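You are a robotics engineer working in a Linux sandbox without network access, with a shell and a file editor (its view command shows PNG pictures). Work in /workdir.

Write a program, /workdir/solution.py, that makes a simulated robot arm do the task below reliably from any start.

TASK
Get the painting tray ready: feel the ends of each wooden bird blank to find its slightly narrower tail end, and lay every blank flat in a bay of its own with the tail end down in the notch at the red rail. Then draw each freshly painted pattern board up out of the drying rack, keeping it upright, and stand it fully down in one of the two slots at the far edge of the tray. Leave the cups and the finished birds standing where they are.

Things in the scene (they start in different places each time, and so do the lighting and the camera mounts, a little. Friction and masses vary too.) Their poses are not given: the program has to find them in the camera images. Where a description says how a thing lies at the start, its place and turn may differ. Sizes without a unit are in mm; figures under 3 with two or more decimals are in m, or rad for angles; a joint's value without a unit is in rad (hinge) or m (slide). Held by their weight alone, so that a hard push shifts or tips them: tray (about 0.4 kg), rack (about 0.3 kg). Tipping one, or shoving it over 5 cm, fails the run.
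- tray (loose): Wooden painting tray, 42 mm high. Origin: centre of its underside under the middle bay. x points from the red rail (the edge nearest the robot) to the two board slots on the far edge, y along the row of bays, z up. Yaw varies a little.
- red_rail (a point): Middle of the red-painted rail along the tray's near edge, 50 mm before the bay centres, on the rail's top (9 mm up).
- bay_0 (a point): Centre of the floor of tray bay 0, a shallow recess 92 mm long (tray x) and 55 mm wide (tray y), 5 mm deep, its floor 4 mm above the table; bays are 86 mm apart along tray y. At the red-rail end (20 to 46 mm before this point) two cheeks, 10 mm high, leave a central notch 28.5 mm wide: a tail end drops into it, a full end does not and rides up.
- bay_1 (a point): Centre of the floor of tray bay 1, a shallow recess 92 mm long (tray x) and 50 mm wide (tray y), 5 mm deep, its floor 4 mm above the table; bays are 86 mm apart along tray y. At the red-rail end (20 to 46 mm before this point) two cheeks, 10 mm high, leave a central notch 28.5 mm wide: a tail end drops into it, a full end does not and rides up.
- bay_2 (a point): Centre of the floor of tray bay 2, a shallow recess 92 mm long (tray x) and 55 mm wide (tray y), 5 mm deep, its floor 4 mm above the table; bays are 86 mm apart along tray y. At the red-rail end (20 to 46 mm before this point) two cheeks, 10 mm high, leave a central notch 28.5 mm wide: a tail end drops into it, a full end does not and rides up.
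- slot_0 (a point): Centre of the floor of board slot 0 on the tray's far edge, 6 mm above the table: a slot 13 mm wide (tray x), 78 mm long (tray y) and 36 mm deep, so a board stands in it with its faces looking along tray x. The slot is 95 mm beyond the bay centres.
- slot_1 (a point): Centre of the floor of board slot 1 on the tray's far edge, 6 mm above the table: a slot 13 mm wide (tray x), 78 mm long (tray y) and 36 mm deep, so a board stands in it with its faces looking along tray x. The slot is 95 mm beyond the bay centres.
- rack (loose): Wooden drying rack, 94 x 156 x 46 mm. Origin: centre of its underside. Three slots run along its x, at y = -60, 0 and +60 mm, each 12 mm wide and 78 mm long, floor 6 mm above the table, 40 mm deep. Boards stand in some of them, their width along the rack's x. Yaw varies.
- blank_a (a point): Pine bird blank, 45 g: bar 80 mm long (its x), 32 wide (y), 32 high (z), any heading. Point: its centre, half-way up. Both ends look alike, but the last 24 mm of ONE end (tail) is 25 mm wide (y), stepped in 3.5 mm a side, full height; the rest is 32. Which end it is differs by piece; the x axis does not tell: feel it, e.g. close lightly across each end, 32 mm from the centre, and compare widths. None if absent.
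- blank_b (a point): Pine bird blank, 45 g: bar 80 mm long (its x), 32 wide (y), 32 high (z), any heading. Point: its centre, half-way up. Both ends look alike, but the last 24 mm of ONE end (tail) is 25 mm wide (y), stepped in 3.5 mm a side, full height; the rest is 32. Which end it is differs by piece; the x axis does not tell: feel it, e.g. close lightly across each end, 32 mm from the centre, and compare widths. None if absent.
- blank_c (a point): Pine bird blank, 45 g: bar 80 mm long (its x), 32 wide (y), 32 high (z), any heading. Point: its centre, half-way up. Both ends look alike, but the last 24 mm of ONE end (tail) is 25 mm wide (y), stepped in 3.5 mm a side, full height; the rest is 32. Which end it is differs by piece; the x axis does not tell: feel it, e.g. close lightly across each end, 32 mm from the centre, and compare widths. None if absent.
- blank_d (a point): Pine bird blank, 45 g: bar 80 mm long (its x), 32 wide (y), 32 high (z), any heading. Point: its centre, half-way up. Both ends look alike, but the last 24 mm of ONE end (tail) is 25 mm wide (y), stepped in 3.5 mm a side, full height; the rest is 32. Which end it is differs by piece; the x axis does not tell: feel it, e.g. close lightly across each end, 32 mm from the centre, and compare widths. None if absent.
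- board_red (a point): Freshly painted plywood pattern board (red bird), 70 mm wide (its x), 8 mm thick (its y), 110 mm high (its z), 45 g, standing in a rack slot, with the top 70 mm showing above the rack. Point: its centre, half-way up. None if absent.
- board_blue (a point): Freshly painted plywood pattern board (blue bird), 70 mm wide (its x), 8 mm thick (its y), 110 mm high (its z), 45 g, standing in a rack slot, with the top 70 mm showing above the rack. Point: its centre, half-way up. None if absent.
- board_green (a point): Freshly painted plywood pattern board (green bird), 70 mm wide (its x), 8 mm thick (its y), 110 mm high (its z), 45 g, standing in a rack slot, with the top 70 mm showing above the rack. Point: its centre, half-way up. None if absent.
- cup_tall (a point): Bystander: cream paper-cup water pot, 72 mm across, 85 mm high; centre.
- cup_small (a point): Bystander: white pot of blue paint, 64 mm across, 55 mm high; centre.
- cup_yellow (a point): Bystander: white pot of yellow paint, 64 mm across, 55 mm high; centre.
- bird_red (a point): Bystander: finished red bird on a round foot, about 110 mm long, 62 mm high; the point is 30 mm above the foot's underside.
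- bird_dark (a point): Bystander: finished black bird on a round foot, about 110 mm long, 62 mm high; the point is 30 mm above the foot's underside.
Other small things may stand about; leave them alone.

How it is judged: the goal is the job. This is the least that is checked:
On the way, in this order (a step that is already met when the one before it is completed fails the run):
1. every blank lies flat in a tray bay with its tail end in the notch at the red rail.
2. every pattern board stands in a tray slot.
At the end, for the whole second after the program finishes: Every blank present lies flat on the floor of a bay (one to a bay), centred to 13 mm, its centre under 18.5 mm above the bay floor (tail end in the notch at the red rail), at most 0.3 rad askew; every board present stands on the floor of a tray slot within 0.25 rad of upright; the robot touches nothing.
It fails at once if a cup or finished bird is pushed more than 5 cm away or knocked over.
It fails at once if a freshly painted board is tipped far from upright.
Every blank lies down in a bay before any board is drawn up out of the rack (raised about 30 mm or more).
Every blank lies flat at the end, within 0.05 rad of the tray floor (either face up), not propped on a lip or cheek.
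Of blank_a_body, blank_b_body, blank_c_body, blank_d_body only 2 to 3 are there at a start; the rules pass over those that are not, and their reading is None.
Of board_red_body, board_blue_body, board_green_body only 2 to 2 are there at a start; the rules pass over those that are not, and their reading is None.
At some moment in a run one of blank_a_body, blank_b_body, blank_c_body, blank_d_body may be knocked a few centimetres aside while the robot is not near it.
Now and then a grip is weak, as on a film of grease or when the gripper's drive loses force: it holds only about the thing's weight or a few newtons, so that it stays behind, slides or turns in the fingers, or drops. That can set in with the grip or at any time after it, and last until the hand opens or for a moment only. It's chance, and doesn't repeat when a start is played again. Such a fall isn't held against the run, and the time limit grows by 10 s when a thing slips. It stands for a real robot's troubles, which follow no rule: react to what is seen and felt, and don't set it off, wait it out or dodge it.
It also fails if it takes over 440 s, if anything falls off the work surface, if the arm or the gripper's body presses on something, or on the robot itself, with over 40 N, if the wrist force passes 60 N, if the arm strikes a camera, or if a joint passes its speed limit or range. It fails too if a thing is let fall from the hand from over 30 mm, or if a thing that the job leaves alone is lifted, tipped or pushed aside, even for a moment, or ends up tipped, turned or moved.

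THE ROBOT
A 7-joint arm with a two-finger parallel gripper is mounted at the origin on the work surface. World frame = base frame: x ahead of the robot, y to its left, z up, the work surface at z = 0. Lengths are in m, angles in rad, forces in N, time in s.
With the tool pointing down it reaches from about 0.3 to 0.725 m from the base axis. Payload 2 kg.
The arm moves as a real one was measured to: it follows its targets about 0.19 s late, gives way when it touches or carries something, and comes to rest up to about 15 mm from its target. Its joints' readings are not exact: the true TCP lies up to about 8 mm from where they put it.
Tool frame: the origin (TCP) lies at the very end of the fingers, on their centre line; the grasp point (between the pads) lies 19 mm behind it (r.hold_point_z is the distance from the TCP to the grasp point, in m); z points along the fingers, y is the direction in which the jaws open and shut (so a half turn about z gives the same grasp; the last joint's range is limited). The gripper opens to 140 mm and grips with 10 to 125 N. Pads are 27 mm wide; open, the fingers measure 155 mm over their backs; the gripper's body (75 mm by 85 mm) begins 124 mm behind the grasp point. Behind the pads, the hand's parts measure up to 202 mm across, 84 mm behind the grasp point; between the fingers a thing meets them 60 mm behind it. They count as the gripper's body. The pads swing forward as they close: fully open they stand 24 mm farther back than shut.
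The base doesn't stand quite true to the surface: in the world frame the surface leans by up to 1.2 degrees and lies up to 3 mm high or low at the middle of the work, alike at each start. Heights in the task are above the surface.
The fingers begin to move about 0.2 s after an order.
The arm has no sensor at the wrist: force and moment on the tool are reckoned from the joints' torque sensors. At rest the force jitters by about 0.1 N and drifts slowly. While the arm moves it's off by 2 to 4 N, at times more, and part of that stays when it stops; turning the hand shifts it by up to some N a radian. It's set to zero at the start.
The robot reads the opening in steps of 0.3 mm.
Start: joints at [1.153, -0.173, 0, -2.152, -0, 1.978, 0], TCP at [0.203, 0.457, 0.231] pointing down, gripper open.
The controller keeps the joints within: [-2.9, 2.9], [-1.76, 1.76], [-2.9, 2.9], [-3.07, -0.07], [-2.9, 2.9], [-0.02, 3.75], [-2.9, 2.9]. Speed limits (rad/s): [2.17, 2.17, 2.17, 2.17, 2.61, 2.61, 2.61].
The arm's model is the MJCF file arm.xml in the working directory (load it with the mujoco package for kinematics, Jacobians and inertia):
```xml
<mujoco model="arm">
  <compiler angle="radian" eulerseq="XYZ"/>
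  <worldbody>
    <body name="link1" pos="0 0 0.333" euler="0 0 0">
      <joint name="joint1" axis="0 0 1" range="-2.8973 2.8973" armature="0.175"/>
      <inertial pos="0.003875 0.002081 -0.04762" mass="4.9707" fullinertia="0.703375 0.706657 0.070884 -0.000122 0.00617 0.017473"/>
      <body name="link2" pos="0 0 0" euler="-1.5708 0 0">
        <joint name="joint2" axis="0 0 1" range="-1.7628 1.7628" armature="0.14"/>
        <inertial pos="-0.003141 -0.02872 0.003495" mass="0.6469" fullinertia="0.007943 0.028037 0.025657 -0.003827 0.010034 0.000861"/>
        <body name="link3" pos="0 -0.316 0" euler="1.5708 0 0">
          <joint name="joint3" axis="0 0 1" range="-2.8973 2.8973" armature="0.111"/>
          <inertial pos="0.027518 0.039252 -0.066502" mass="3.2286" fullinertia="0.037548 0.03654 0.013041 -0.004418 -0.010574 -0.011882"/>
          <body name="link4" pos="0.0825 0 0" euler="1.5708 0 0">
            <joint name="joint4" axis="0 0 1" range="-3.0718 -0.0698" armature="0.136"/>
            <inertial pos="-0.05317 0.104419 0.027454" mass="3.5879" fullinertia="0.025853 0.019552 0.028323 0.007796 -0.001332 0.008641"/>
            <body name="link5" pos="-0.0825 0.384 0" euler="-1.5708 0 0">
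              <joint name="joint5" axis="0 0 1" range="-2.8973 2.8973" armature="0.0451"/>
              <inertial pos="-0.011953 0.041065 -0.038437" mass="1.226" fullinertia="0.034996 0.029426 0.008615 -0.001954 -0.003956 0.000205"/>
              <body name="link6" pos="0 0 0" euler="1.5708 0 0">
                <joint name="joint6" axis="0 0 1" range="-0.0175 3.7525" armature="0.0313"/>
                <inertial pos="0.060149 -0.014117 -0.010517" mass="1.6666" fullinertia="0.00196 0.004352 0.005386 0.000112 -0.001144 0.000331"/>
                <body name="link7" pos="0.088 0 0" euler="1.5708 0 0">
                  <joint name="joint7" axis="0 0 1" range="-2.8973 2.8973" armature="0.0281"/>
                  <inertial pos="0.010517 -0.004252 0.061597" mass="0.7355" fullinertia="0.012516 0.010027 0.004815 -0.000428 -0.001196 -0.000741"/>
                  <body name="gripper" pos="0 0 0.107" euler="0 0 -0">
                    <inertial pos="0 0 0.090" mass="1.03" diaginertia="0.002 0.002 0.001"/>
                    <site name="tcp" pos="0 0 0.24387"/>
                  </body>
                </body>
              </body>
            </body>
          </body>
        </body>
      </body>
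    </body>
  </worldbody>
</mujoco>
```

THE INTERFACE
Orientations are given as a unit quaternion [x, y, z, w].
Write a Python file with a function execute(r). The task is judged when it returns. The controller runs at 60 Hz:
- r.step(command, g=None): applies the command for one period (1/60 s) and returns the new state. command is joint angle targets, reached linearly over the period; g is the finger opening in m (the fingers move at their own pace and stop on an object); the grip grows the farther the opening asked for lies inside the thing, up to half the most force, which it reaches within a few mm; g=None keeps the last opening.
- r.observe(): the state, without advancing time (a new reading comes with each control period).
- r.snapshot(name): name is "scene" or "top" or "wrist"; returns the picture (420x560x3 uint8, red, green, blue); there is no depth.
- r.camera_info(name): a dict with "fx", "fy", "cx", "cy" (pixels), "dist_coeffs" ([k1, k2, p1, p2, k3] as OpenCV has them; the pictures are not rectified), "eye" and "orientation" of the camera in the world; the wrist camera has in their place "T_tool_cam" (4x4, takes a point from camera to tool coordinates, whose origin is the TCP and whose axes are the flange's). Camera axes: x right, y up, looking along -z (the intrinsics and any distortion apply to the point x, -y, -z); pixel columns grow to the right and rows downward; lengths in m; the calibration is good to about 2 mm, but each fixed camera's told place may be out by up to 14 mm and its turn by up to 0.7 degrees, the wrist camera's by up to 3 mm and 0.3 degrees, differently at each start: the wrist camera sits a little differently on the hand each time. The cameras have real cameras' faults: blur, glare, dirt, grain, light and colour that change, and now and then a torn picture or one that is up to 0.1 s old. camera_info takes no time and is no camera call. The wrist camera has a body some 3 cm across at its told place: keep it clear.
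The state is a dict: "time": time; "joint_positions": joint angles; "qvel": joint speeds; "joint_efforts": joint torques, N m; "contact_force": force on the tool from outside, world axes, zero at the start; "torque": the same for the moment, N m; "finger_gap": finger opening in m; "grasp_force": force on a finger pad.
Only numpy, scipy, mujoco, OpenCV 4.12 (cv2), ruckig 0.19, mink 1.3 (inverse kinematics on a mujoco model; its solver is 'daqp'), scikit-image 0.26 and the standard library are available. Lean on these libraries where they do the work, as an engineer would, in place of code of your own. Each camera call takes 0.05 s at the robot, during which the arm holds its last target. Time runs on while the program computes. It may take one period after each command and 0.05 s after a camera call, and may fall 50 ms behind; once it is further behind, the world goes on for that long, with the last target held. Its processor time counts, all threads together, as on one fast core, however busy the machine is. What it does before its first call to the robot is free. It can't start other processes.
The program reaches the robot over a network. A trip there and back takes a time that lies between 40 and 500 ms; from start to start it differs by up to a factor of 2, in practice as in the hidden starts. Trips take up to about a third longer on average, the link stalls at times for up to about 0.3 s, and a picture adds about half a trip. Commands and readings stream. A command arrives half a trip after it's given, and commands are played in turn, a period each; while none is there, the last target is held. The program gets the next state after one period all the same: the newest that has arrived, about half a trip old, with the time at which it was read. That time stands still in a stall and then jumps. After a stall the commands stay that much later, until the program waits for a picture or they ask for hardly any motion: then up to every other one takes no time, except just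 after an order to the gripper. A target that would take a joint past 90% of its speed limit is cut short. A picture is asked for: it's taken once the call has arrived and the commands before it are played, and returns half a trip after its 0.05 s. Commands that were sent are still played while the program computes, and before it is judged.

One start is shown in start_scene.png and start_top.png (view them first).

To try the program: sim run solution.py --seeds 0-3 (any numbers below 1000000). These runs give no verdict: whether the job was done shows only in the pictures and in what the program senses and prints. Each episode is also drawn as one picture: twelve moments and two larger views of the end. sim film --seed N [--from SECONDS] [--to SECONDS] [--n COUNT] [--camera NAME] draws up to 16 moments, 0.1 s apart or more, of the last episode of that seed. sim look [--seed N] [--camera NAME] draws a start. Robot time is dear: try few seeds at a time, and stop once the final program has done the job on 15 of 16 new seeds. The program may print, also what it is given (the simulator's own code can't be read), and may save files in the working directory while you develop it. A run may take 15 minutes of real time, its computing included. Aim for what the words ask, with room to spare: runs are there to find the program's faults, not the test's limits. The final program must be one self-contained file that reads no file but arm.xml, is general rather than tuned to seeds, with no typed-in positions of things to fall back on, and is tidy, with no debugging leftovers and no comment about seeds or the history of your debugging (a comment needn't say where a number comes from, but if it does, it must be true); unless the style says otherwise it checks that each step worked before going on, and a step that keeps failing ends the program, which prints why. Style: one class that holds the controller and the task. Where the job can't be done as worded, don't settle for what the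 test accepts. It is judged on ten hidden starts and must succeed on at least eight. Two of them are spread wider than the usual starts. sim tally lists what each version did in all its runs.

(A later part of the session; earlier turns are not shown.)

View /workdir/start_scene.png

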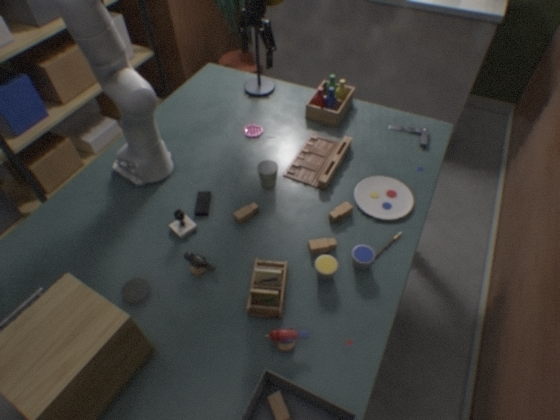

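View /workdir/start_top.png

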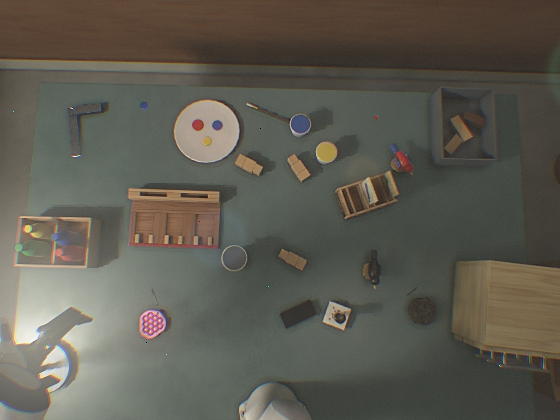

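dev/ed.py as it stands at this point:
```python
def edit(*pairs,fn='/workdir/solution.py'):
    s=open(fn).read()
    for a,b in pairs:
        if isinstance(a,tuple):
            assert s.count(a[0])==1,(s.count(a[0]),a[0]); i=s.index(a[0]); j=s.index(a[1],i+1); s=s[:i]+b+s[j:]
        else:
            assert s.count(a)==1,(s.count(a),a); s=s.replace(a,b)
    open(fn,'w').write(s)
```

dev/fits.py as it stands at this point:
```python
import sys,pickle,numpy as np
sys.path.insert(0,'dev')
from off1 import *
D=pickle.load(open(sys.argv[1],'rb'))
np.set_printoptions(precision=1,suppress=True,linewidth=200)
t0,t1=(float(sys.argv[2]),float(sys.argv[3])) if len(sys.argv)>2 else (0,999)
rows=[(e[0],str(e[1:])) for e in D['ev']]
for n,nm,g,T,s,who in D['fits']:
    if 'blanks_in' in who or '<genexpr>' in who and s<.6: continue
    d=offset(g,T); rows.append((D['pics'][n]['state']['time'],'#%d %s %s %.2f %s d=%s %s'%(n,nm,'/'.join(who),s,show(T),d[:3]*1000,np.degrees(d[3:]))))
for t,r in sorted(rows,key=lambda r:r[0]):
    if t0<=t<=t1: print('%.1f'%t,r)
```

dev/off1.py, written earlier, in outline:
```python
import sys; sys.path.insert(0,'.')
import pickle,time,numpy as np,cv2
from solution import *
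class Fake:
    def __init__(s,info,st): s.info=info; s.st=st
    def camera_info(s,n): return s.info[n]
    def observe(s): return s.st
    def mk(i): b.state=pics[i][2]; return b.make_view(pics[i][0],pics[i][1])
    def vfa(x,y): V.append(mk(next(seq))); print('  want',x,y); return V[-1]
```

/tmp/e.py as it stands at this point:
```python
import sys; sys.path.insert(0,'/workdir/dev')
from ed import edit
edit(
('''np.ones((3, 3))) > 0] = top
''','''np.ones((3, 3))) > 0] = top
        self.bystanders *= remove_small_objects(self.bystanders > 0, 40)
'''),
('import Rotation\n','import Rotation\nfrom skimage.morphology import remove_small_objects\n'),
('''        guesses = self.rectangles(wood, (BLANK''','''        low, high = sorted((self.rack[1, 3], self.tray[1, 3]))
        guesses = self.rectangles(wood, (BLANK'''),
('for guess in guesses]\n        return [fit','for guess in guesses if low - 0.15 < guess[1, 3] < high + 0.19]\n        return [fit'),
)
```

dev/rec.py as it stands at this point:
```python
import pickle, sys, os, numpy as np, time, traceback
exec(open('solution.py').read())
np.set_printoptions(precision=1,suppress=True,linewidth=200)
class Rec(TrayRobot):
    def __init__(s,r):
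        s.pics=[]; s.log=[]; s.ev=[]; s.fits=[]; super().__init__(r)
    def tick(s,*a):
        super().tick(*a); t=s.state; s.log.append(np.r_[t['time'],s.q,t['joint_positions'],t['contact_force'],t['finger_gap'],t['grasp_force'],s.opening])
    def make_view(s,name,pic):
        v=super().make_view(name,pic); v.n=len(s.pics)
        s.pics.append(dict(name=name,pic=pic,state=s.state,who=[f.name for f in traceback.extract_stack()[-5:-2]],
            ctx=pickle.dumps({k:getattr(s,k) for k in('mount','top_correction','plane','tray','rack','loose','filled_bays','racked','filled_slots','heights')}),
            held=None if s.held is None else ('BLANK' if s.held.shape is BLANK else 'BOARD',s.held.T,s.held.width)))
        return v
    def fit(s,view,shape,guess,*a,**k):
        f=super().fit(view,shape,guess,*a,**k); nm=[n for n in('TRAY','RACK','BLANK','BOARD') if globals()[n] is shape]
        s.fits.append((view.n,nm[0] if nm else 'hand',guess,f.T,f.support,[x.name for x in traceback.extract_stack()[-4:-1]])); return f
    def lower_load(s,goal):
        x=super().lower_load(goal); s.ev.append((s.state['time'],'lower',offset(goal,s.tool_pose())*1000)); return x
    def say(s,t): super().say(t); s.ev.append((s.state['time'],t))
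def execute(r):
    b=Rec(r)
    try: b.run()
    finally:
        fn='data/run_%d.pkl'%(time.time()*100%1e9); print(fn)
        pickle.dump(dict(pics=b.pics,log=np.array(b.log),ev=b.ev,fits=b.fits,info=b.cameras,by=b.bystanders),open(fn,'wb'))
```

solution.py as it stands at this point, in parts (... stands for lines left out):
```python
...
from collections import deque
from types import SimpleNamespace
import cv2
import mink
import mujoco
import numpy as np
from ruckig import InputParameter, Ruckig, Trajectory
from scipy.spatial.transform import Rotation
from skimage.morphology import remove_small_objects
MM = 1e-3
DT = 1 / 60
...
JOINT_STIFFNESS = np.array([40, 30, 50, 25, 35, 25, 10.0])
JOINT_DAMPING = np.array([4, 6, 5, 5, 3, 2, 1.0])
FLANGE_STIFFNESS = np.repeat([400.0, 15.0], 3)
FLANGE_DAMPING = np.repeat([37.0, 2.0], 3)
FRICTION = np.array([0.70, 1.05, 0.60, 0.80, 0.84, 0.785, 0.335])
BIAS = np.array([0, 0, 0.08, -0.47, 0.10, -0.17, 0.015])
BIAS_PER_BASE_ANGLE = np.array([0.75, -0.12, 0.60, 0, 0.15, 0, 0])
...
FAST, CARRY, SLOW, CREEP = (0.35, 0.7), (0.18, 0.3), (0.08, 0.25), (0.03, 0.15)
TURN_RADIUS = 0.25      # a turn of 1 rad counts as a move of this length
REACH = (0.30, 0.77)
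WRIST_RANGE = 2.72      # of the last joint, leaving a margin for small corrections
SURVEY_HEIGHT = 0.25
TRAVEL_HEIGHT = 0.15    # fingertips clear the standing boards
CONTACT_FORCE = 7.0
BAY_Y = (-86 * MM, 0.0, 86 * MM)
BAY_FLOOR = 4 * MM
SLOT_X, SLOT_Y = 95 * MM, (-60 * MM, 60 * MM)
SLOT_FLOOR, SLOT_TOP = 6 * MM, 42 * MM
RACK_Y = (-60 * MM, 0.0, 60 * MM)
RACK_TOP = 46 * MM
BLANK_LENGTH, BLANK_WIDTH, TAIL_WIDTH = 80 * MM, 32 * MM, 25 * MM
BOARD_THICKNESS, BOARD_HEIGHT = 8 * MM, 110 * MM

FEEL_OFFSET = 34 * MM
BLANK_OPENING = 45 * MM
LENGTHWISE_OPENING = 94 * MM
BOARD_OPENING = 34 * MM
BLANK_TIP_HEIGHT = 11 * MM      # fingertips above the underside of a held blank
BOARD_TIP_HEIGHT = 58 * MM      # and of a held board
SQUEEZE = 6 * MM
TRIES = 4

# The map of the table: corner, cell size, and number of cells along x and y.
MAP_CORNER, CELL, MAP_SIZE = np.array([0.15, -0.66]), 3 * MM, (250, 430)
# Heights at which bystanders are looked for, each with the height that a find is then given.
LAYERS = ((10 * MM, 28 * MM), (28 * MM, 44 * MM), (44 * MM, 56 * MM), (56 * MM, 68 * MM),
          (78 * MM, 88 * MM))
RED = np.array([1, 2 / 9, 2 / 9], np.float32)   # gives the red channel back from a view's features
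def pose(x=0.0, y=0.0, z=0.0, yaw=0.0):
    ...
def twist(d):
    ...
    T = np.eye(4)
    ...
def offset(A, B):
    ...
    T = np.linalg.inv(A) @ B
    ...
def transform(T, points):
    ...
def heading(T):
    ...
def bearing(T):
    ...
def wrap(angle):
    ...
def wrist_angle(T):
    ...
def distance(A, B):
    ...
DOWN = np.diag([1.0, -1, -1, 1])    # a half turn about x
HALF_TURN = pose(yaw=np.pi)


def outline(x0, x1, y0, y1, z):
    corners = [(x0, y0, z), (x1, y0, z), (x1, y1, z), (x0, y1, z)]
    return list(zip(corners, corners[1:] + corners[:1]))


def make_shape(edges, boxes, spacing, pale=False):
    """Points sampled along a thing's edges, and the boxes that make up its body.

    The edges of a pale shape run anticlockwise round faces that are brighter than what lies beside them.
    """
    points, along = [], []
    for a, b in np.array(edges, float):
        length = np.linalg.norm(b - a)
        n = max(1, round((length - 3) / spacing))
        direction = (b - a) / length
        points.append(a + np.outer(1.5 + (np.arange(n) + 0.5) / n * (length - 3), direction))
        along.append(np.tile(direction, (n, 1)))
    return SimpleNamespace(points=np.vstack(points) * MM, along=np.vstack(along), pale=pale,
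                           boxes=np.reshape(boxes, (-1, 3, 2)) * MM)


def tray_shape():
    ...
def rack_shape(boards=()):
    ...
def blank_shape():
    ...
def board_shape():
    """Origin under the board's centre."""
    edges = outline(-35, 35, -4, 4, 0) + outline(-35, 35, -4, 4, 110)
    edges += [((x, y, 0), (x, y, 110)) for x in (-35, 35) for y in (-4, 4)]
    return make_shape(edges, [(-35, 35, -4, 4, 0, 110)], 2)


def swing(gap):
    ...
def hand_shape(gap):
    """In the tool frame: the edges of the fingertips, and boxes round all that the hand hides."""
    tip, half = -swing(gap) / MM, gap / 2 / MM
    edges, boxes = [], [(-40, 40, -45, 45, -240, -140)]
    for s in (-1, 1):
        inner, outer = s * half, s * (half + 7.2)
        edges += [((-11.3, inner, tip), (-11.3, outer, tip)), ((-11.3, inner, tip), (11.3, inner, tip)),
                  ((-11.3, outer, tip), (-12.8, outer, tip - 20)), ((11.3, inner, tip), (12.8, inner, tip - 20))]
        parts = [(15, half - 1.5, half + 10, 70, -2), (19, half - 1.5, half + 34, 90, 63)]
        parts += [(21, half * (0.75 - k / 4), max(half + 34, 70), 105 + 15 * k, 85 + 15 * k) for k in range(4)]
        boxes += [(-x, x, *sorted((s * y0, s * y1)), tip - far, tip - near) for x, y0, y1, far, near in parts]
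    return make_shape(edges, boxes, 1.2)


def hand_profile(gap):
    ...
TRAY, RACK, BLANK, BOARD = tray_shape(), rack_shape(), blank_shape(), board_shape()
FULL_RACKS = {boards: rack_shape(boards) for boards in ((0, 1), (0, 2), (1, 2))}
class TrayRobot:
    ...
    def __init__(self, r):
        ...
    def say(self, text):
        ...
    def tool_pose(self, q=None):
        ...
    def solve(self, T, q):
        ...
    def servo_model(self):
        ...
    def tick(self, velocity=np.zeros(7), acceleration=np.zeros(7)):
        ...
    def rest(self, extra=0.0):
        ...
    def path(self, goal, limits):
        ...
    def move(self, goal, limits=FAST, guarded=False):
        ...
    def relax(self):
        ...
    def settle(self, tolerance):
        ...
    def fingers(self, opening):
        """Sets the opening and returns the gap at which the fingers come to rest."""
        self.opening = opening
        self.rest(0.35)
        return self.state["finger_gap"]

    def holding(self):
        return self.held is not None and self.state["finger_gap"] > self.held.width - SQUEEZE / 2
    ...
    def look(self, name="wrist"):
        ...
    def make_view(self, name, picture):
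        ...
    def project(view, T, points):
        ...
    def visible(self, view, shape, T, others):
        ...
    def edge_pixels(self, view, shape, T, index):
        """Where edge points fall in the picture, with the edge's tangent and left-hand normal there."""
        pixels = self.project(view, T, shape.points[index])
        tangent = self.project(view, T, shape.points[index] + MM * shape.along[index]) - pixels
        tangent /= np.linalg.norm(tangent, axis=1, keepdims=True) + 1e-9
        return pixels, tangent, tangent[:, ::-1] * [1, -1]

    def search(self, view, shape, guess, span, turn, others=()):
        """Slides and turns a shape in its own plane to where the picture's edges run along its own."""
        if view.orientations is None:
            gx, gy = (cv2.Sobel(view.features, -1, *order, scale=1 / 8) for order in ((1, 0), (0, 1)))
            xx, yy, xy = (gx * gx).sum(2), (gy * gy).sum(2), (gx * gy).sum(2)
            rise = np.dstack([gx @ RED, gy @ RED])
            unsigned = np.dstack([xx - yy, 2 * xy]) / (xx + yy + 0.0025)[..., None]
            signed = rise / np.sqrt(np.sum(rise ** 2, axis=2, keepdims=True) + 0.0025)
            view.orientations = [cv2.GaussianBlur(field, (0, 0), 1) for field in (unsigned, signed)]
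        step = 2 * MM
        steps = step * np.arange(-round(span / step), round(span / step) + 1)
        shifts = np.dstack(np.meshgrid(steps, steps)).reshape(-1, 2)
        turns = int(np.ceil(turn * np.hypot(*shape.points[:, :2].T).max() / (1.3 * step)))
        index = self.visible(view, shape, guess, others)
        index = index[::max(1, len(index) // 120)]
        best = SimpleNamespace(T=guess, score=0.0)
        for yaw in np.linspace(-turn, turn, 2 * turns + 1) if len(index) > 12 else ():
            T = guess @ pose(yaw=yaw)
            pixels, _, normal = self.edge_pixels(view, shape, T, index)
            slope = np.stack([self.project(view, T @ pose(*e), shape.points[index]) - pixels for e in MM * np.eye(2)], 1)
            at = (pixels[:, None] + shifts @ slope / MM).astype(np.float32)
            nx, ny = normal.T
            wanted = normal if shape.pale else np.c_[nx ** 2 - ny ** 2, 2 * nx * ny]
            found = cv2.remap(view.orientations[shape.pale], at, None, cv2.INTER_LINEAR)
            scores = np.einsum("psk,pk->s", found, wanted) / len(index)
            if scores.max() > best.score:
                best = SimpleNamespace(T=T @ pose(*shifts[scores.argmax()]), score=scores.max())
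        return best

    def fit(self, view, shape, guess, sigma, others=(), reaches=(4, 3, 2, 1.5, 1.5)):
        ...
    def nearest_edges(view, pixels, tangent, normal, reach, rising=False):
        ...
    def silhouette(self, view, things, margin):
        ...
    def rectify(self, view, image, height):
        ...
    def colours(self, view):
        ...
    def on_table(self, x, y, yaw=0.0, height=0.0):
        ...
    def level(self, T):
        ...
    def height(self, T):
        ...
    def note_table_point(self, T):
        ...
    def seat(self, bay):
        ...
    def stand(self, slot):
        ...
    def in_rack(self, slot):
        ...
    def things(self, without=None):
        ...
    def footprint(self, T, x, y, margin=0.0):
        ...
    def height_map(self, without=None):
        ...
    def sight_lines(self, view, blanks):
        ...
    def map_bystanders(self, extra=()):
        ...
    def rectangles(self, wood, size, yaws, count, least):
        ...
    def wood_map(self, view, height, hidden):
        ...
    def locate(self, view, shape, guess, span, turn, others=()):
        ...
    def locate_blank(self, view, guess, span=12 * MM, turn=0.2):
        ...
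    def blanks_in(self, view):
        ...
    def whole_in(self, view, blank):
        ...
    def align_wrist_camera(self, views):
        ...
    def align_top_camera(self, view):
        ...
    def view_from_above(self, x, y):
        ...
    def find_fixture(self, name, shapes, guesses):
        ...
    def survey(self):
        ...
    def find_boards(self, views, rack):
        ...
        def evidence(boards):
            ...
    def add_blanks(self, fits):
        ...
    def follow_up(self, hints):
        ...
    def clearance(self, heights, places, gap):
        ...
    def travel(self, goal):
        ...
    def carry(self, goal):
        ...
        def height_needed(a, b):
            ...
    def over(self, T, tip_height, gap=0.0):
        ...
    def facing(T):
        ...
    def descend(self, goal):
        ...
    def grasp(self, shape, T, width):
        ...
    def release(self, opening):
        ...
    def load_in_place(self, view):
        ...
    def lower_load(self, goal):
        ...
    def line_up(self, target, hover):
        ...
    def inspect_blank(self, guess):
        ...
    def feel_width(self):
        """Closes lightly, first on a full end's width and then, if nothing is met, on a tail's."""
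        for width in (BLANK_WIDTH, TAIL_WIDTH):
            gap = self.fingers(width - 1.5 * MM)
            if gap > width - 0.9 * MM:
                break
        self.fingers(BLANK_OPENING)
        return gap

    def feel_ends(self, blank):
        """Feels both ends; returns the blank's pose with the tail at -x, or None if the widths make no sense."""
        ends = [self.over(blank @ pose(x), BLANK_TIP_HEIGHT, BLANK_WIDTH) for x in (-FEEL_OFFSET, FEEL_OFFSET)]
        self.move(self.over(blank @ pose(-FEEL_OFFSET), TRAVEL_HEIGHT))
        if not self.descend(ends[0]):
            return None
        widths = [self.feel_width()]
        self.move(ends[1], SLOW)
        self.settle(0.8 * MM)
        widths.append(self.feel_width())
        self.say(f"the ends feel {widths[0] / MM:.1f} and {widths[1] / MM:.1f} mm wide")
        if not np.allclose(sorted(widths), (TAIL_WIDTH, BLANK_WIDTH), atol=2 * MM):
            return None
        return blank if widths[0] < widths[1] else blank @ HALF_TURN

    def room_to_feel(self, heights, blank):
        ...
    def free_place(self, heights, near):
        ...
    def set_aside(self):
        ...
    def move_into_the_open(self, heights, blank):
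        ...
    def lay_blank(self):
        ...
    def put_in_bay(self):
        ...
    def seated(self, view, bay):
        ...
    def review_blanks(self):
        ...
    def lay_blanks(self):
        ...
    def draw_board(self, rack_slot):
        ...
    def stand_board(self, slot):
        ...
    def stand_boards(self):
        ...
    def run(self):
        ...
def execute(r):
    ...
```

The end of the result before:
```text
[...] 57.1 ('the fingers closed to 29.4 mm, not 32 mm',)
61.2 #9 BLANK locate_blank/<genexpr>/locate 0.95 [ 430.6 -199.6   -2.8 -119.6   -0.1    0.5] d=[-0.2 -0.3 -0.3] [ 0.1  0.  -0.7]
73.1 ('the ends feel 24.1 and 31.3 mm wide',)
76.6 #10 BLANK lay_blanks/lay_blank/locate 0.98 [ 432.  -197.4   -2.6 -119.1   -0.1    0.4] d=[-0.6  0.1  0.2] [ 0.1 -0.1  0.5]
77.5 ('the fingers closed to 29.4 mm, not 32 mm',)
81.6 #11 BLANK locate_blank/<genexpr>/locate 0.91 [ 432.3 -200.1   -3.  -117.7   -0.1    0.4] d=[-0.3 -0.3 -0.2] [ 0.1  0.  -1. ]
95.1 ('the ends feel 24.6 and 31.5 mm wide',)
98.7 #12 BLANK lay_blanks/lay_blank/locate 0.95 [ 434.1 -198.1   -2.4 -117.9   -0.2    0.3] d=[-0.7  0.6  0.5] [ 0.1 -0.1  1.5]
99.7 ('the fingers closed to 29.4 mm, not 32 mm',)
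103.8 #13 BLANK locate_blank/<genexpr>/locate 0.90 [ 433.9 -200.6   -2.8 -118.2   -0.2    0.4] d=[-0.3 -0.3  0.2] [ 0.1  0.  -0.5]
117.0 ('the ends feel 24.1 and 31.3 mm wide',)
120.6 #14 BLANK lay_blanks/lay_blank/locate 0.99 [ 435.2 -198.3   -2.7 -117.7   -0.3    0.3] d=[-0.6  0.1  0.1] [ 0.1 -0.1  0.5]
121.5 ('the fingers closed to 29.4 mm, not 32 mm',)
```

```bash
cd /workdir; cat > /tmp/e.py <<'E'
import sys; sys.path.insert(0,'/workdir/dev')
from ed import edit
edit(
('remove_small_objects(self.bystanders > 0, 40)','remove_small_objects(self.bystanders > 0, max_size=40)'),
('SQUEEZE = 6 * MM\n','SQUEEZE = 6 * MM                # how far inside a thing the opening is set for a firm grip\nTOUCH = 1 * MM                  # and for a light one\nPAD_STIFFNESS = 24e3            # N/m by which the fingers give\n'),
('''returns the gap at which the fingers come to rest."""''','''returns the width of what the fingers come to rest on."""'''),
('''        return self.state["finger_gap"]

    def holding(self):
        return self.held is not None and self.state["finger_gap"] > self.held.width - SQUEEZE / 2''','''        return self.state["finger_gap"] + self.state["grasp_force"] / PAD_STIFFNESS

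    def holding(self):
        return self.held is not None and self.state["finger_gap"] > self.held.width - SQUEEZE + 1.2 * MM'''),
('''self.fingers(width - 1.5 * MM)
            if gap > width - 0.9 * MM:''','''self.fingers(width - TOUCH)
            if gap > width - TOUCH / 2:'''),
("if not np.allclose(sorted(widths), (TAIL_WIDTH, BLANK_WIDTH), atol=2 * MM):","if not TAIL_WIDTH - TOUCH / 2 < min(widths) < max(widths) - 4 * MM:"),
)
E
python /tmp/e.py
python - <<'E'
s=open('/workdir/dev/rec.py').read()
s=s.replace("s.ev.append((s.state['time'],t))","s.ev.append((s.state['time'],t))\n    def lay_blank(s):\n        s.cnt=getattr(s,'cnt',0)+1\n        if s.cnt>int(open('dev/maxtries').read()): raise RuntimeError('dev limit')\n        super().lay_blank()")
open('/workdir/dev/rec.py','w').write(s)
E
echo 4 > dev/maxtries; time sim run dev/rec.py --seeds 1
```

```text
seed 1: ran (168.06 s, 5.33 s of it while the program computed)
  peaks (forces smoothed over 0.04 s; joint_speed as a share of its limit): {'wrist_N': 7.62, 'joint_speed': 0.54}
  printed:
      12.7 s  found the tray, the rack with boards in slots [0, 1], and 3 blanks
      32.5 s  the ends feel 24.9 and 32.1 mm wide
      59.1 s  laid a blank in bay 2
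      79.8 s  the ends feel 25.3 and 32.1 mm wide
      94.4 s  laid a blank in bay 1
     115.8 s  the ends feel 24.9 and 32.1 mm wide
     134.4 s  laid a blank in bay 0
     166.4 s  stopped: a board could not be stood in its slot
    data/run_922291365.pkl
seed 1 drawn, picture: /workdir/pics/film_6_1.png
1 run

real	3m14.818s
user	0m0.031s
sys	0m0.008s
```

```bash
cd /workdir; sed -i "s/    if 'blanks_in' in who.*/    if '<genexpr>' in who and s<.8: continue/" dev/fits.py; python dev/fits.py data/run_922291365.pkl 30 200; cat > dev/pics.py <<'E'
import sys,pickle,numpy as np
sys.path.insert(0,'dev')
from off1 import *
def load(fn,n):
    D=pickle.load(open(fn,'rb')) if isinstance(fn,str) else fn; P=D['pics'][n]; b=TrayRobot(Fake(D['info'],P['state']))
    b.__dict__.update(pickle.loads(P['ctx']))
    if P['held']: b.held=SimpleNamespace(shape=globals()[P['held'][0]],T=P['held'][1],width=P['held'][2])
    return D,b,b.make_view(P['name'],P['pic'])
if __name__=='__main__':
    O=[]; D=pickle.load(open(sys.argv[1],'rb'))
    for n in map(int,sys.argv[2:]):
        D,b,v=load(D,n); th=b.things() if b.tray is not None else []
        if b.held: th.append((b.held.shape,v.tool@b.held.T))
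        o=draw(b,v,th,2)[:760,160:980].copy(); cv2.putText(o,'%d %.1f'%(n,b.state['time']),(10,30),0,1,(0,255,255)); O.append(o)
    if len(O)%2: O.append(O[0]*0)
    cv2.imwrite('m.png',np.vstack([np.hstack(O[i:i+2]) for i in range(0,len(O),2)]))
E
```

View /workdir/pics/film_6_1.png

```text
32.5 ('the ends feel 24.9 and 32.1 mm wide',)
35.9 #6 BLANK lay_blank/lay_blank/locate 1.00 [ 428.5 -196.1   -2.  -123.7   -0.     0.4] d=[-0.5 -0.  -0.1] [ 0.1 -0.1  0.5]
47.1 #7 BLANK put_in_bay/line_up/load_in_place 0.87 [450.  315.4  31.    8.2  -0.2   0.8] d=[-0.2 -0.3  0.1] [ 0.   0.4 -0. ]
47.1 #7 TRAY put_in_bay/line_up/locate 0.85 [459.9 234.    4.3   8.5  -0.2   0.6] d=[ 0.7  0.1 -2.1] [ 0.1 -0.1  0.3]
49.1 #8 BLANK put_in_bay/line_up/load_in_place 0.88 [448.1 319.6  29.5   8.5  -0.4   0.8] d=[-0.2 -0.1  0.4] [ 0.   0.2 -0. ]
49.1 #8 TRAY put_in_bay/line_up/locate 0.86 [460.  234.1   4.4   8.5  -0.3   0.6] d=[0.1 0.1 0.1] [-0.  -0.1 -0. ]
50.5 #9 BLANK put_in_bay/line_up/load_in_place 0.86 [448.2 319.7  29.8   8.5  -0.4   0.8] d=[-0.2 -0.2  0.4] [ 0.   0.2 -0. ]
50.5 #9 TRAY put_in_bay/line_up/locate 0.85 [459.9 234.1   4.4   8.5  -0.4   0.6] d=[-0.1  0.   0. ] [-0.  -0.1  0.1]
52.1 #10 BLANK put_in_bay/line_up/load_in_place 0.88 [447.8 319.4  29.7   8.5  -0.3   0.8] d=[-0.3 -0.1  0.5] [ 0.   0.3 -0. ]
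52.1 #10 TRAY put_in_bay/line_up/locate 0.90 [460.  234.1   4.5   8.4  -0.6   0.6] d=[ 0.1 -0.   0.1] [-0.  -0.1 -0.1]
54.7 #11 BLANK put_in_bay/line_up/load_in_place 0.91 [448.  319.5  29.7   8.4  -0.4   0.8] d=[-0.2 -0.1  0.4] [ 0.   0.2 -0. ]
54.7 #11 TRAY put_in_bay/line_up/locate 0.88 [460.  234.1   4.6   8.5  -0.7   0.6] d=[0. 0. 0.] [-0.  -0.1  0. ]
58.1 ('lower', array([ 0.4, -0.5,  1.9,  0.9,  1.6,  0. ]))
59.1 ('laid a blank in bay 2',)
63.3 #12 BLANK locate_blank/<genexpr>/locate 0.93 [429.7  27.4  -2.2  26.1   0.    0.6] d=[ 0.7 -0.9 -0.1] [-0.  -0.  -0.5]
79.8 ('the ends feel 25.3 and 32.1 mm wide',)
82.2 #13 BLANK lay_blank/lay_blank/locate 0.96 [429.9  27.8  -1.7  26.4  -0.    0.6] d=[0.3 0.3 0.5] [-0.1 -0.1  0.2]
88.9 #14 BLANK put_in_bay/line_up/load_in_place 0.81 [462.1 234.4  28.2   8.5  -0.5   0.7] d=[ 1.4 -0.2 -0.1] [ 0.   0.6 -0. ]
88.9 #14 TRAY put_in_bay/line_up/locate 0.93 [459.1 233.2   4.9   8.4  -0.9   0.6] d=[ 0.9 -0.8  0.4] [-0.  -0.3 -0. ]
90.7 #15 BLANK put_in_bay/line_up/load_in_place 0.80 [460.8 233.3  28.7   8.4  -0.5   0.6] d=[ 1.3 -0.2  0.2] [-0.   0.6 -0. ]
90.7 #15 TRAY put_in_bay/line_up/locate 0.93 [459.1 233.2   5.    8.5  -1.2   0.6] d=[0. 0. 0.] [-0.  -0.2  0. ]
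93.5 ('lower', array([-0.5,  0. ,  4.2, -0.1,  0. ,  0.7]))
94.4 ('laid a blank in bay 1',)
99.2 #16 BLANK locate_blank/<genexpr>/locate 0.98 [ 641.3  -49.2    1.9 -103.1   -1.     0.8] d=[ 1.4 -0.5 -2.1] [-0.1 -0.  -0.3]
102.0 #17 BLANK locate_blank/<genexpr>/locate 0.89 [ 642.2  -49.4    0.7 -103.2   -1.     0.7] d=[-0.   0.9 -1.3] [ 0.   0.  -0.1]
115.8 ('the ends feel 24.9 and 32.1 mm wide',)
118.0 #18 BLANK lay_blank/lay_blank/locate 1.00 [ 642.7  -46.8    2.8 -102.2   -1.     0.6] d=[-0.6 -0.   2.1] [-0.  -0.1 -0.8]
129.0 #19 BLANK put_in_bay/line_up/load_in_place 0.83 [472.7 148.6  29.    8.4   0.1   0.7] d=[-0.1 -0.1  0.7] [ 0.   0.6 -0. ]
129.0 #19 TRAY put_in_bay/line_up/locate 0.91 [458.3 231.9   4.1   8.4  -1.3   0.7] d=[ 1.   0.8 -0.8] [ 0.1 -0.1 -0. ]
130.7 #20 BLANK put_in_bay/line_up/load_in_place 0.92 [471.9 147.   27.8   8.4   0.1   0.7] d=[-0.1 -0.2  0.6] [ 0.   0.6 -0. ]
130.7 #20 TRAY put_in_bay/line_up/locate 0.87 [458.2 231.9   4.    8.4  -1.4   0.8] d=[-0.   0.  -0.1] [ 0.  -0.1 -0. ]
133.5 ('lower', array([ 1. , -0.2,  2. ,  0.7,  2.4,  0.2]))
134.4 ('laid a blank in bay 0',)
138.2 #21 TRAY lay_blanks/review_blanks/locate 0.99 [461.9 229.7   6.3   8.2  -1.4   0.7] d=[-0.6 -0.7  2.2] [-0.1  0.1 -0.2]
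138.2 #21 BLANK lay_blanks/review_blanks/seated 0.97 [476.1 144.4   7.1   9.4  -1.1   0.6] d=[ 0.8 -0.5 -2.5] [ 0.   0.2 -1.1]
138.2 #21 BLANK lay_blanks/review_blanks/seated 0.92 [464.3 229.8   6.8   8.4  -2.8   0.6] d=[ 1.4 -0.2 -3.5] [-0.2 -1.4  0.2]
138.2 #21 BLANK lay_blanks/review_blanks/seated 1.00 [451.5 315.1   7.7  10.1  -2.4   0.9] d=[ 0.9 -0.  -3.4] [ 0.1 -1.1  1.8]
147.5 #24 hand <genexpr>/draw_board/locate 0.97 [ 551.2 -260.2    0.8   23.6   -0.5   -0.2] d=[ 0.2 -1.   0.5] [-0.4 -0.2  0.1]
147.5 #24 BOARD stand_boards/<genexpr>/draw_board 0.88 [ 550.4 -259.9    6.7   22.7   -0.4    0.1] d=[-2.5  0.6 -0.1] [ 0.2 -0.  -0.9]
165.2 #25 BOARD stand_board/line_up/load_in_place 0.73 [546.3 306.3  60.7  98.2  -0.3   0.8] d=[3.7 0.3 0.7] [ 0.1 -0.1 -0. ]
166.4 ('stopped: a board could not be stood in its slot',)
166.4 #26 BOARD stand_board/line_up/load_in_place 0.72 [546.3 306.3  60.7  98.2  -0.4   0.7] d=[3.7 0.3 0.8] [ 0.1 -0.1 -0. ]
```

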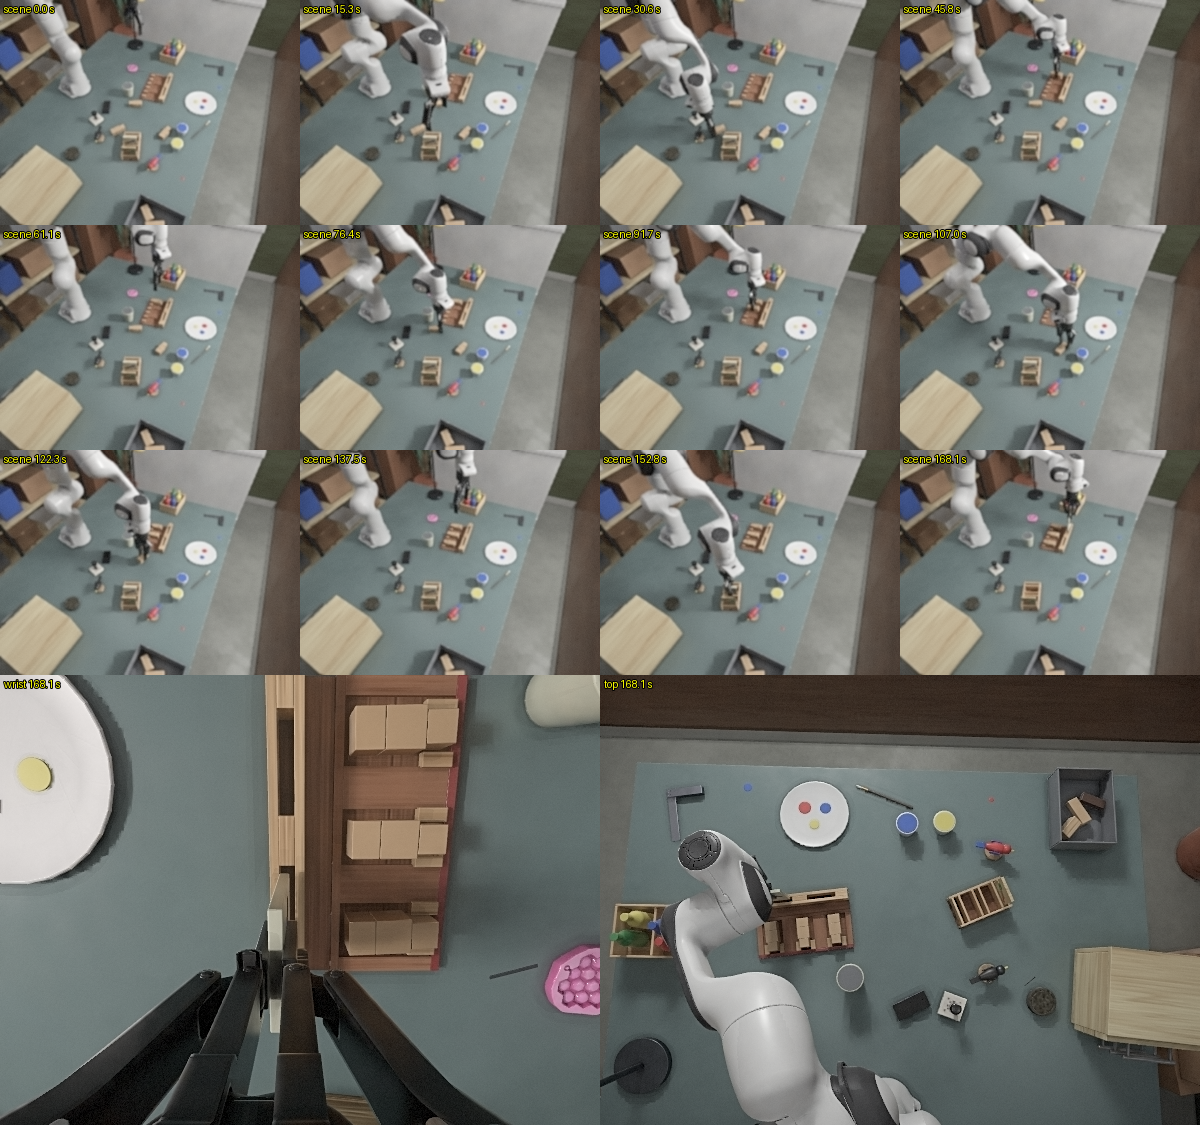

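```bash
cd /workdir; python dev/pics.py data/run_922291365.pkl 6 14 24 25; python - <<'E'
import pickle,numpy as np
for f in('922268527','922291365'):
    L=pickle.load(open(f'/workdir/data/run_{f}.pkl','rb'))['log']
    k=(L[:,20]<.027)&(L[:,20]>.025)|(L[:,20]<.003); print(np.unique(L[k,19].round(-1),return_counts=True))
E
```

View /workdir/m.png

```text
(array([ 0., 20., 50., 60.]), array([550,   8,   9, 270]))
(array([ 0., 10., 20., 30., 60.]), array([ 153,  630,    2,    1, 2498]))
```

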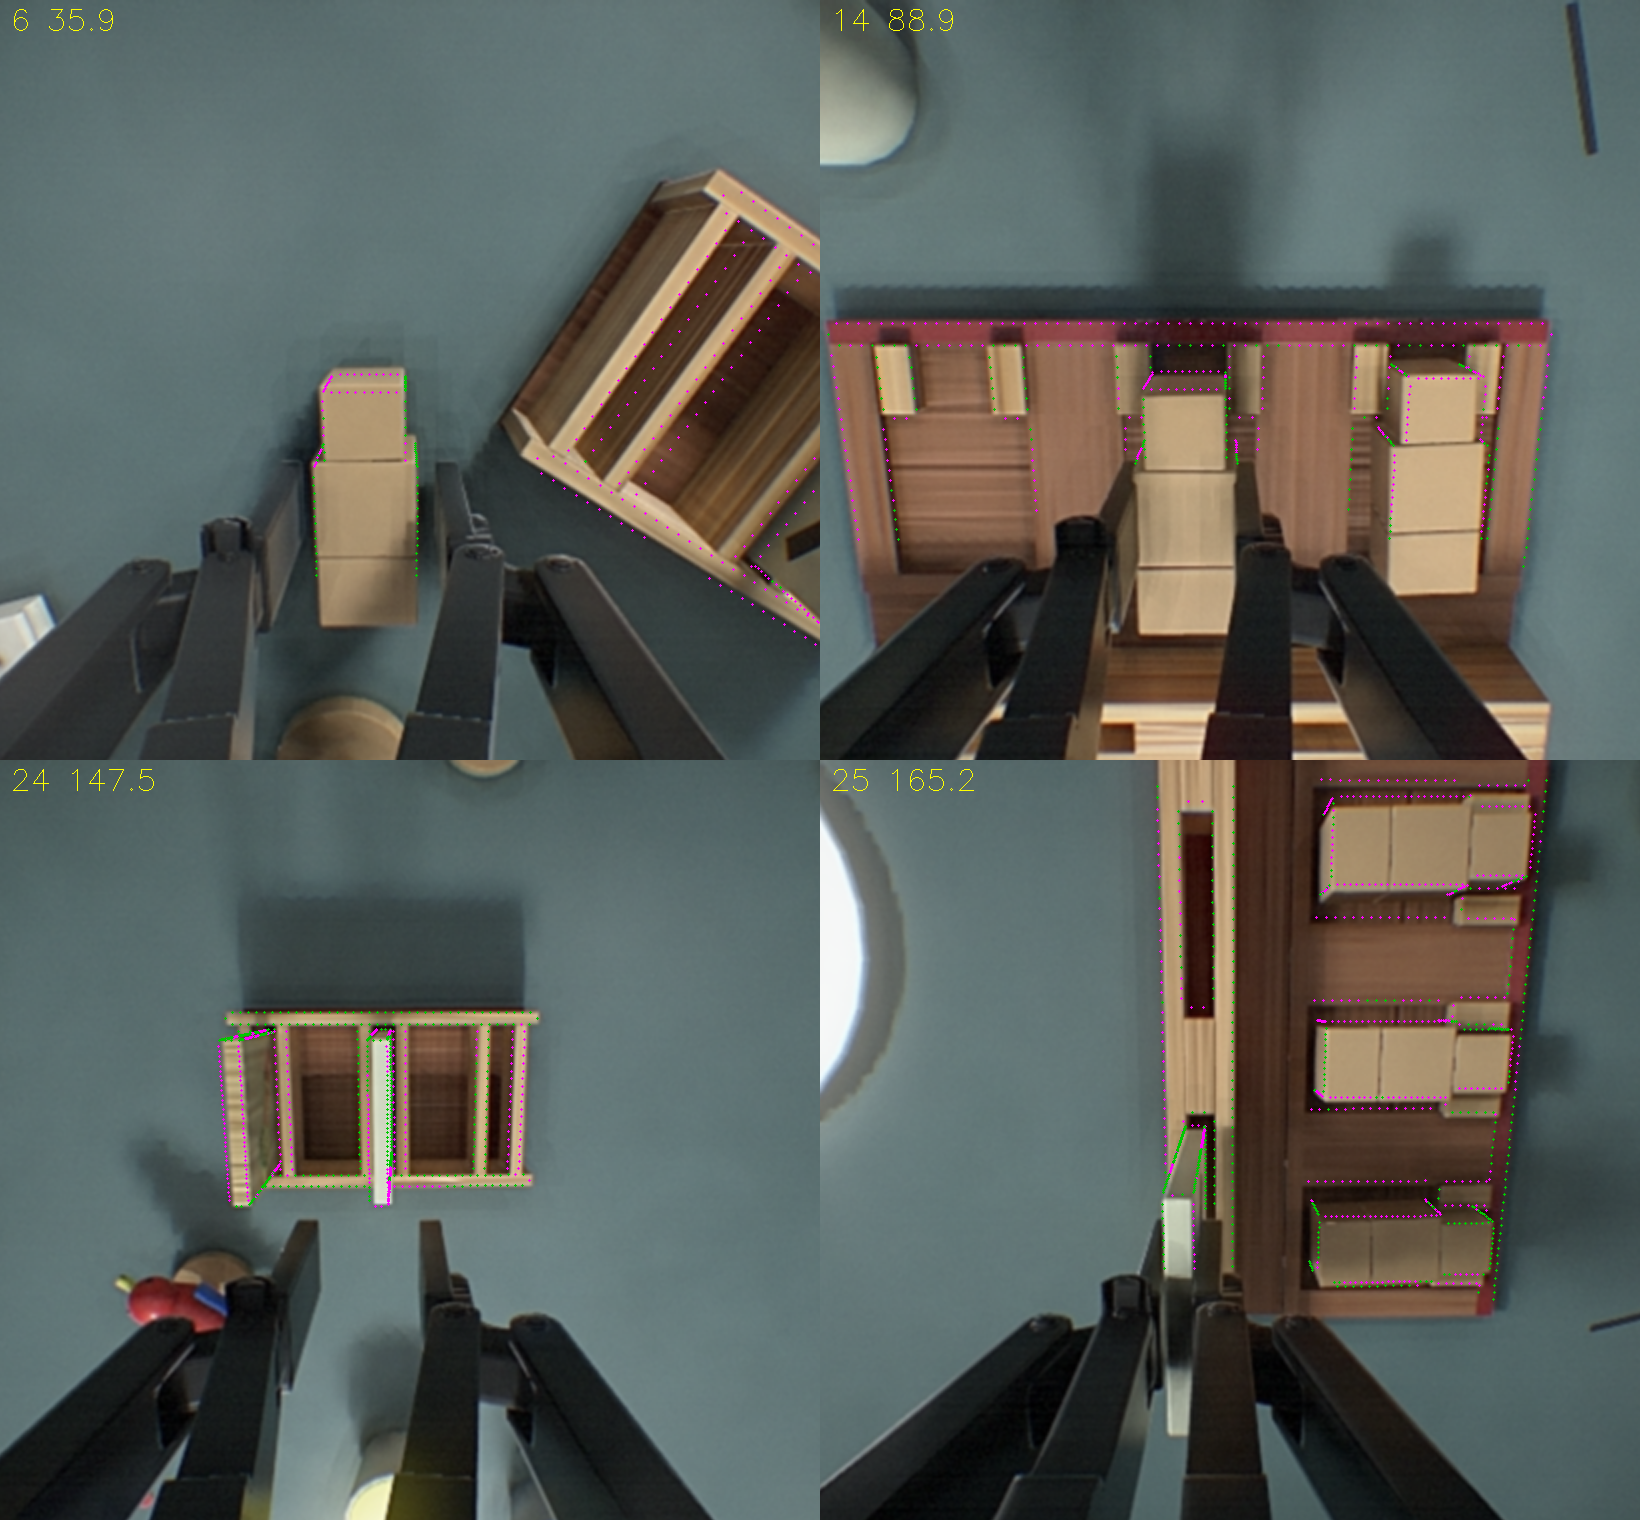

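```bash
cd /workdir; cat > /tmp/e.py <<'E'
import sys; sys.path.insert(0,'/workdir/dev')
from ed import edit
edit(
('''        n = max(1, round((length - 3) / spacing))''','''        n = max(least, round((length - 3) / spacing))'''),
('def make_shape(edges, boxes, spacing, pale=False):','def make_shape(edges, boxes, spacing, least=1, pale=False):'),
('[(-35, 35, -4, 4, 0, 110)], 2)','[(-35, 35, -4, 4, 0, 110)], 6, least=16)'),
('''"""Origin under the board's centre."""''','''"""Origin under the board's centre. Seen edge on, its short edges say most, so they count as much as the long."""'''),
('''        parts = [(15, half - 1.5, half + 10, 70, -2), (19, half - 1.5, half + 34, 90, 63)]
        parts += [(21, half * (0.75 - k / 4), max(half + 34, 70), 105 + 15 * k, 85 + 15 * k) for k in range(4)]''',
'''        parts = [(15, half - 0.7, half + 10, 70, -2), (19, half - 0.7, half + 34, 90, 63)]
        parts += [(20, np.interp(k, (-1, 5), (half, 6)) - 1, max(half + 34, 70), 105 + 15 * k, 85 + 15 * k)
                  for k in range(5)]'''),
(('    def search(self','        if view.orientations is None'),'''    def search(self, view, shape, guess, span, turn, others=(), axes=(0, 1)):
        """Slides and turns a shape in the plane of two of its axes to where the picture's edges run along its own."""
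'''),
(('        step = 2 * MM\n','            at = (pixels'),'''        step = min(2 * MM, 1.8 * np.linalg.norm(guess[:3, 3] - view.T[:3, 3]) / view.K[0, 0])
        steps = step * np.arange(-round(span / step), round(span / step) + 1)
        shifts = np.dstack(np.meshgrid(steps, steps)).reshape(-1, 2)
        slides, pivot = np.eye(6)[list(axes)], np.eye(6)[6 - sum(axes)]
        turns = int(np.ceil(turn * np.hypot(*shape.points[:, axes].T).max() / (1.3 * step)))
        index = self.visible(view, shape, guess, others)
        index = index[::max(1, len(index) // 120)]
        best = SimpleNamespace(T=guess, score=0.0)
        for angle in np.linspace(-turn, turn, 2 * turns + 1) if len(index) > 12 else ():
            T = guess @ twist(angle * pivot)
            pixels, _, normal = self.edge_pixels(view, shape, T, index)
            slope = np.stack([self.project(view, T @ twist(e), shape.points[index]) - pixels for e in MM * slides], 1)
'''),
('T=T @ pose(*shifts[scores.argmax()])','T=T @ twist(shifts[scores.argmax()] @ slides)'),
)
E
python /tmp/e.py; cat > dev/off4.py <<'E'
import sys; sys.path.insert(0,'dev')
from pics import *
D,b,v=load('data/run_922291365.pkl',25)
E=v.tool@b.held.T; print(show(b.held.T)); O=[]
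f=b.fit(v,BOARD,E,[2 * MM, 1 * MM, 2 * MM, 0.003, 0.02, 0.003],b.things()); print(offset(E,f.T)*1000,f.support)
O.append(draw(b,v,[(BOARD,f.T)],5)[850:1800,1100:1600])
t=time.time()
for dz in(20,0,-20,-40,-60):
  for dx in(-12,12):
    s=b.search(v,BOARD,E@pose(dx*MM,0,dz*MM),12*MM,.15,b.things(),(0,2)); f=b.fit(v,BOARD,s.T,[2 * MM, 1 * MM, 2 * MM, 0.003, 0.02, 0.003],b.things())
    print(dz,dx,s.score,offset(E,s.T)*1000,offset(E,f.T)*1000,f.support)
print(time.time()-t)
O.append(draw(b,v,[(BOARD,E)],5)[850:1800,1100:1600]);O.append(draw(b,v,[],5)[850:1800,1100:1600])
cv2.imwrite('m.png',np.hstack(O))
E
python dev/off4.py
```

View /workdir/m.png

```text
[ -0.45   0.    58.55   0.     0.   180.  ]
[ 1.85  0.73  0.18 -1.26 -6.67 -1.01] 0.7996341
20 -12 0.5944064334117567 [ -1.61   0.    12.68   0.   150.    -0.  ] [ -1.75   0.55  12.99   1.06 156.75  -0.29] 0.74861467
20 12 0.5930985194320011 [  0.46   0.    11.07   0.   -15.    -0.  ] [  0.15   1.27  10.67  -0.93 -16.99  -1.23] 0.7981465
0 -12 0.6010220472486519 [-4.47 -0.   -1.9   0.   50.   -0.  ] [-4.44  1.03 -2.01 -0.85 51.06 -1.06] 0.6899596
0 12 0.6829910934951886 [ 2.65  0.   -4.67  0.    0.   -0.  ] [ 2.67  0.46 -4.67 -1.35 -2.31 -0.5 ] 0.84163094
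-20 -12 0.566424032795436 [-0.25  0.   -9.01  0.   33.33 -0.  ] [-3.41  0.65 -8.95 -0.29 58.49 -0.83] 0.75740474
-20 12 0.6749119307829459 [  5.17  -0.    -8.51   0.   -16.67  -0.  ] [ 3.38  0.22 -8.46 -0.65  0.49 -0.49] 0.81778735
-40 -12 0.4745850281790784 [  0.84   0.   -30.57   0.    75.     0.  ] [  0.62   0.2  -30.36   0.03  75.3   -0.07] 0.67844564
-40 12 0.5299612100308478 [  3.67   0.   -27.37   0.    37.5   -0.  ] [  4.75  -0.77 -26.89   2.49  32.06   0.06] 0.8164167
-60 -12 0.3487304010164445 [-14.31  -0.   -72.74   0.    37.5   -0.  ] [-14.73   0.86 -72.93  -1.53  40.23   0.43] 0.65942925
-60 12 0.34454405834487567 [   6.31    0.    -72.15    0.   -150.     -0.  ] [   6.64    1.04  -72.32   -1.01 -147.98   -0.16] 0.7039825
0.211761474609375
```

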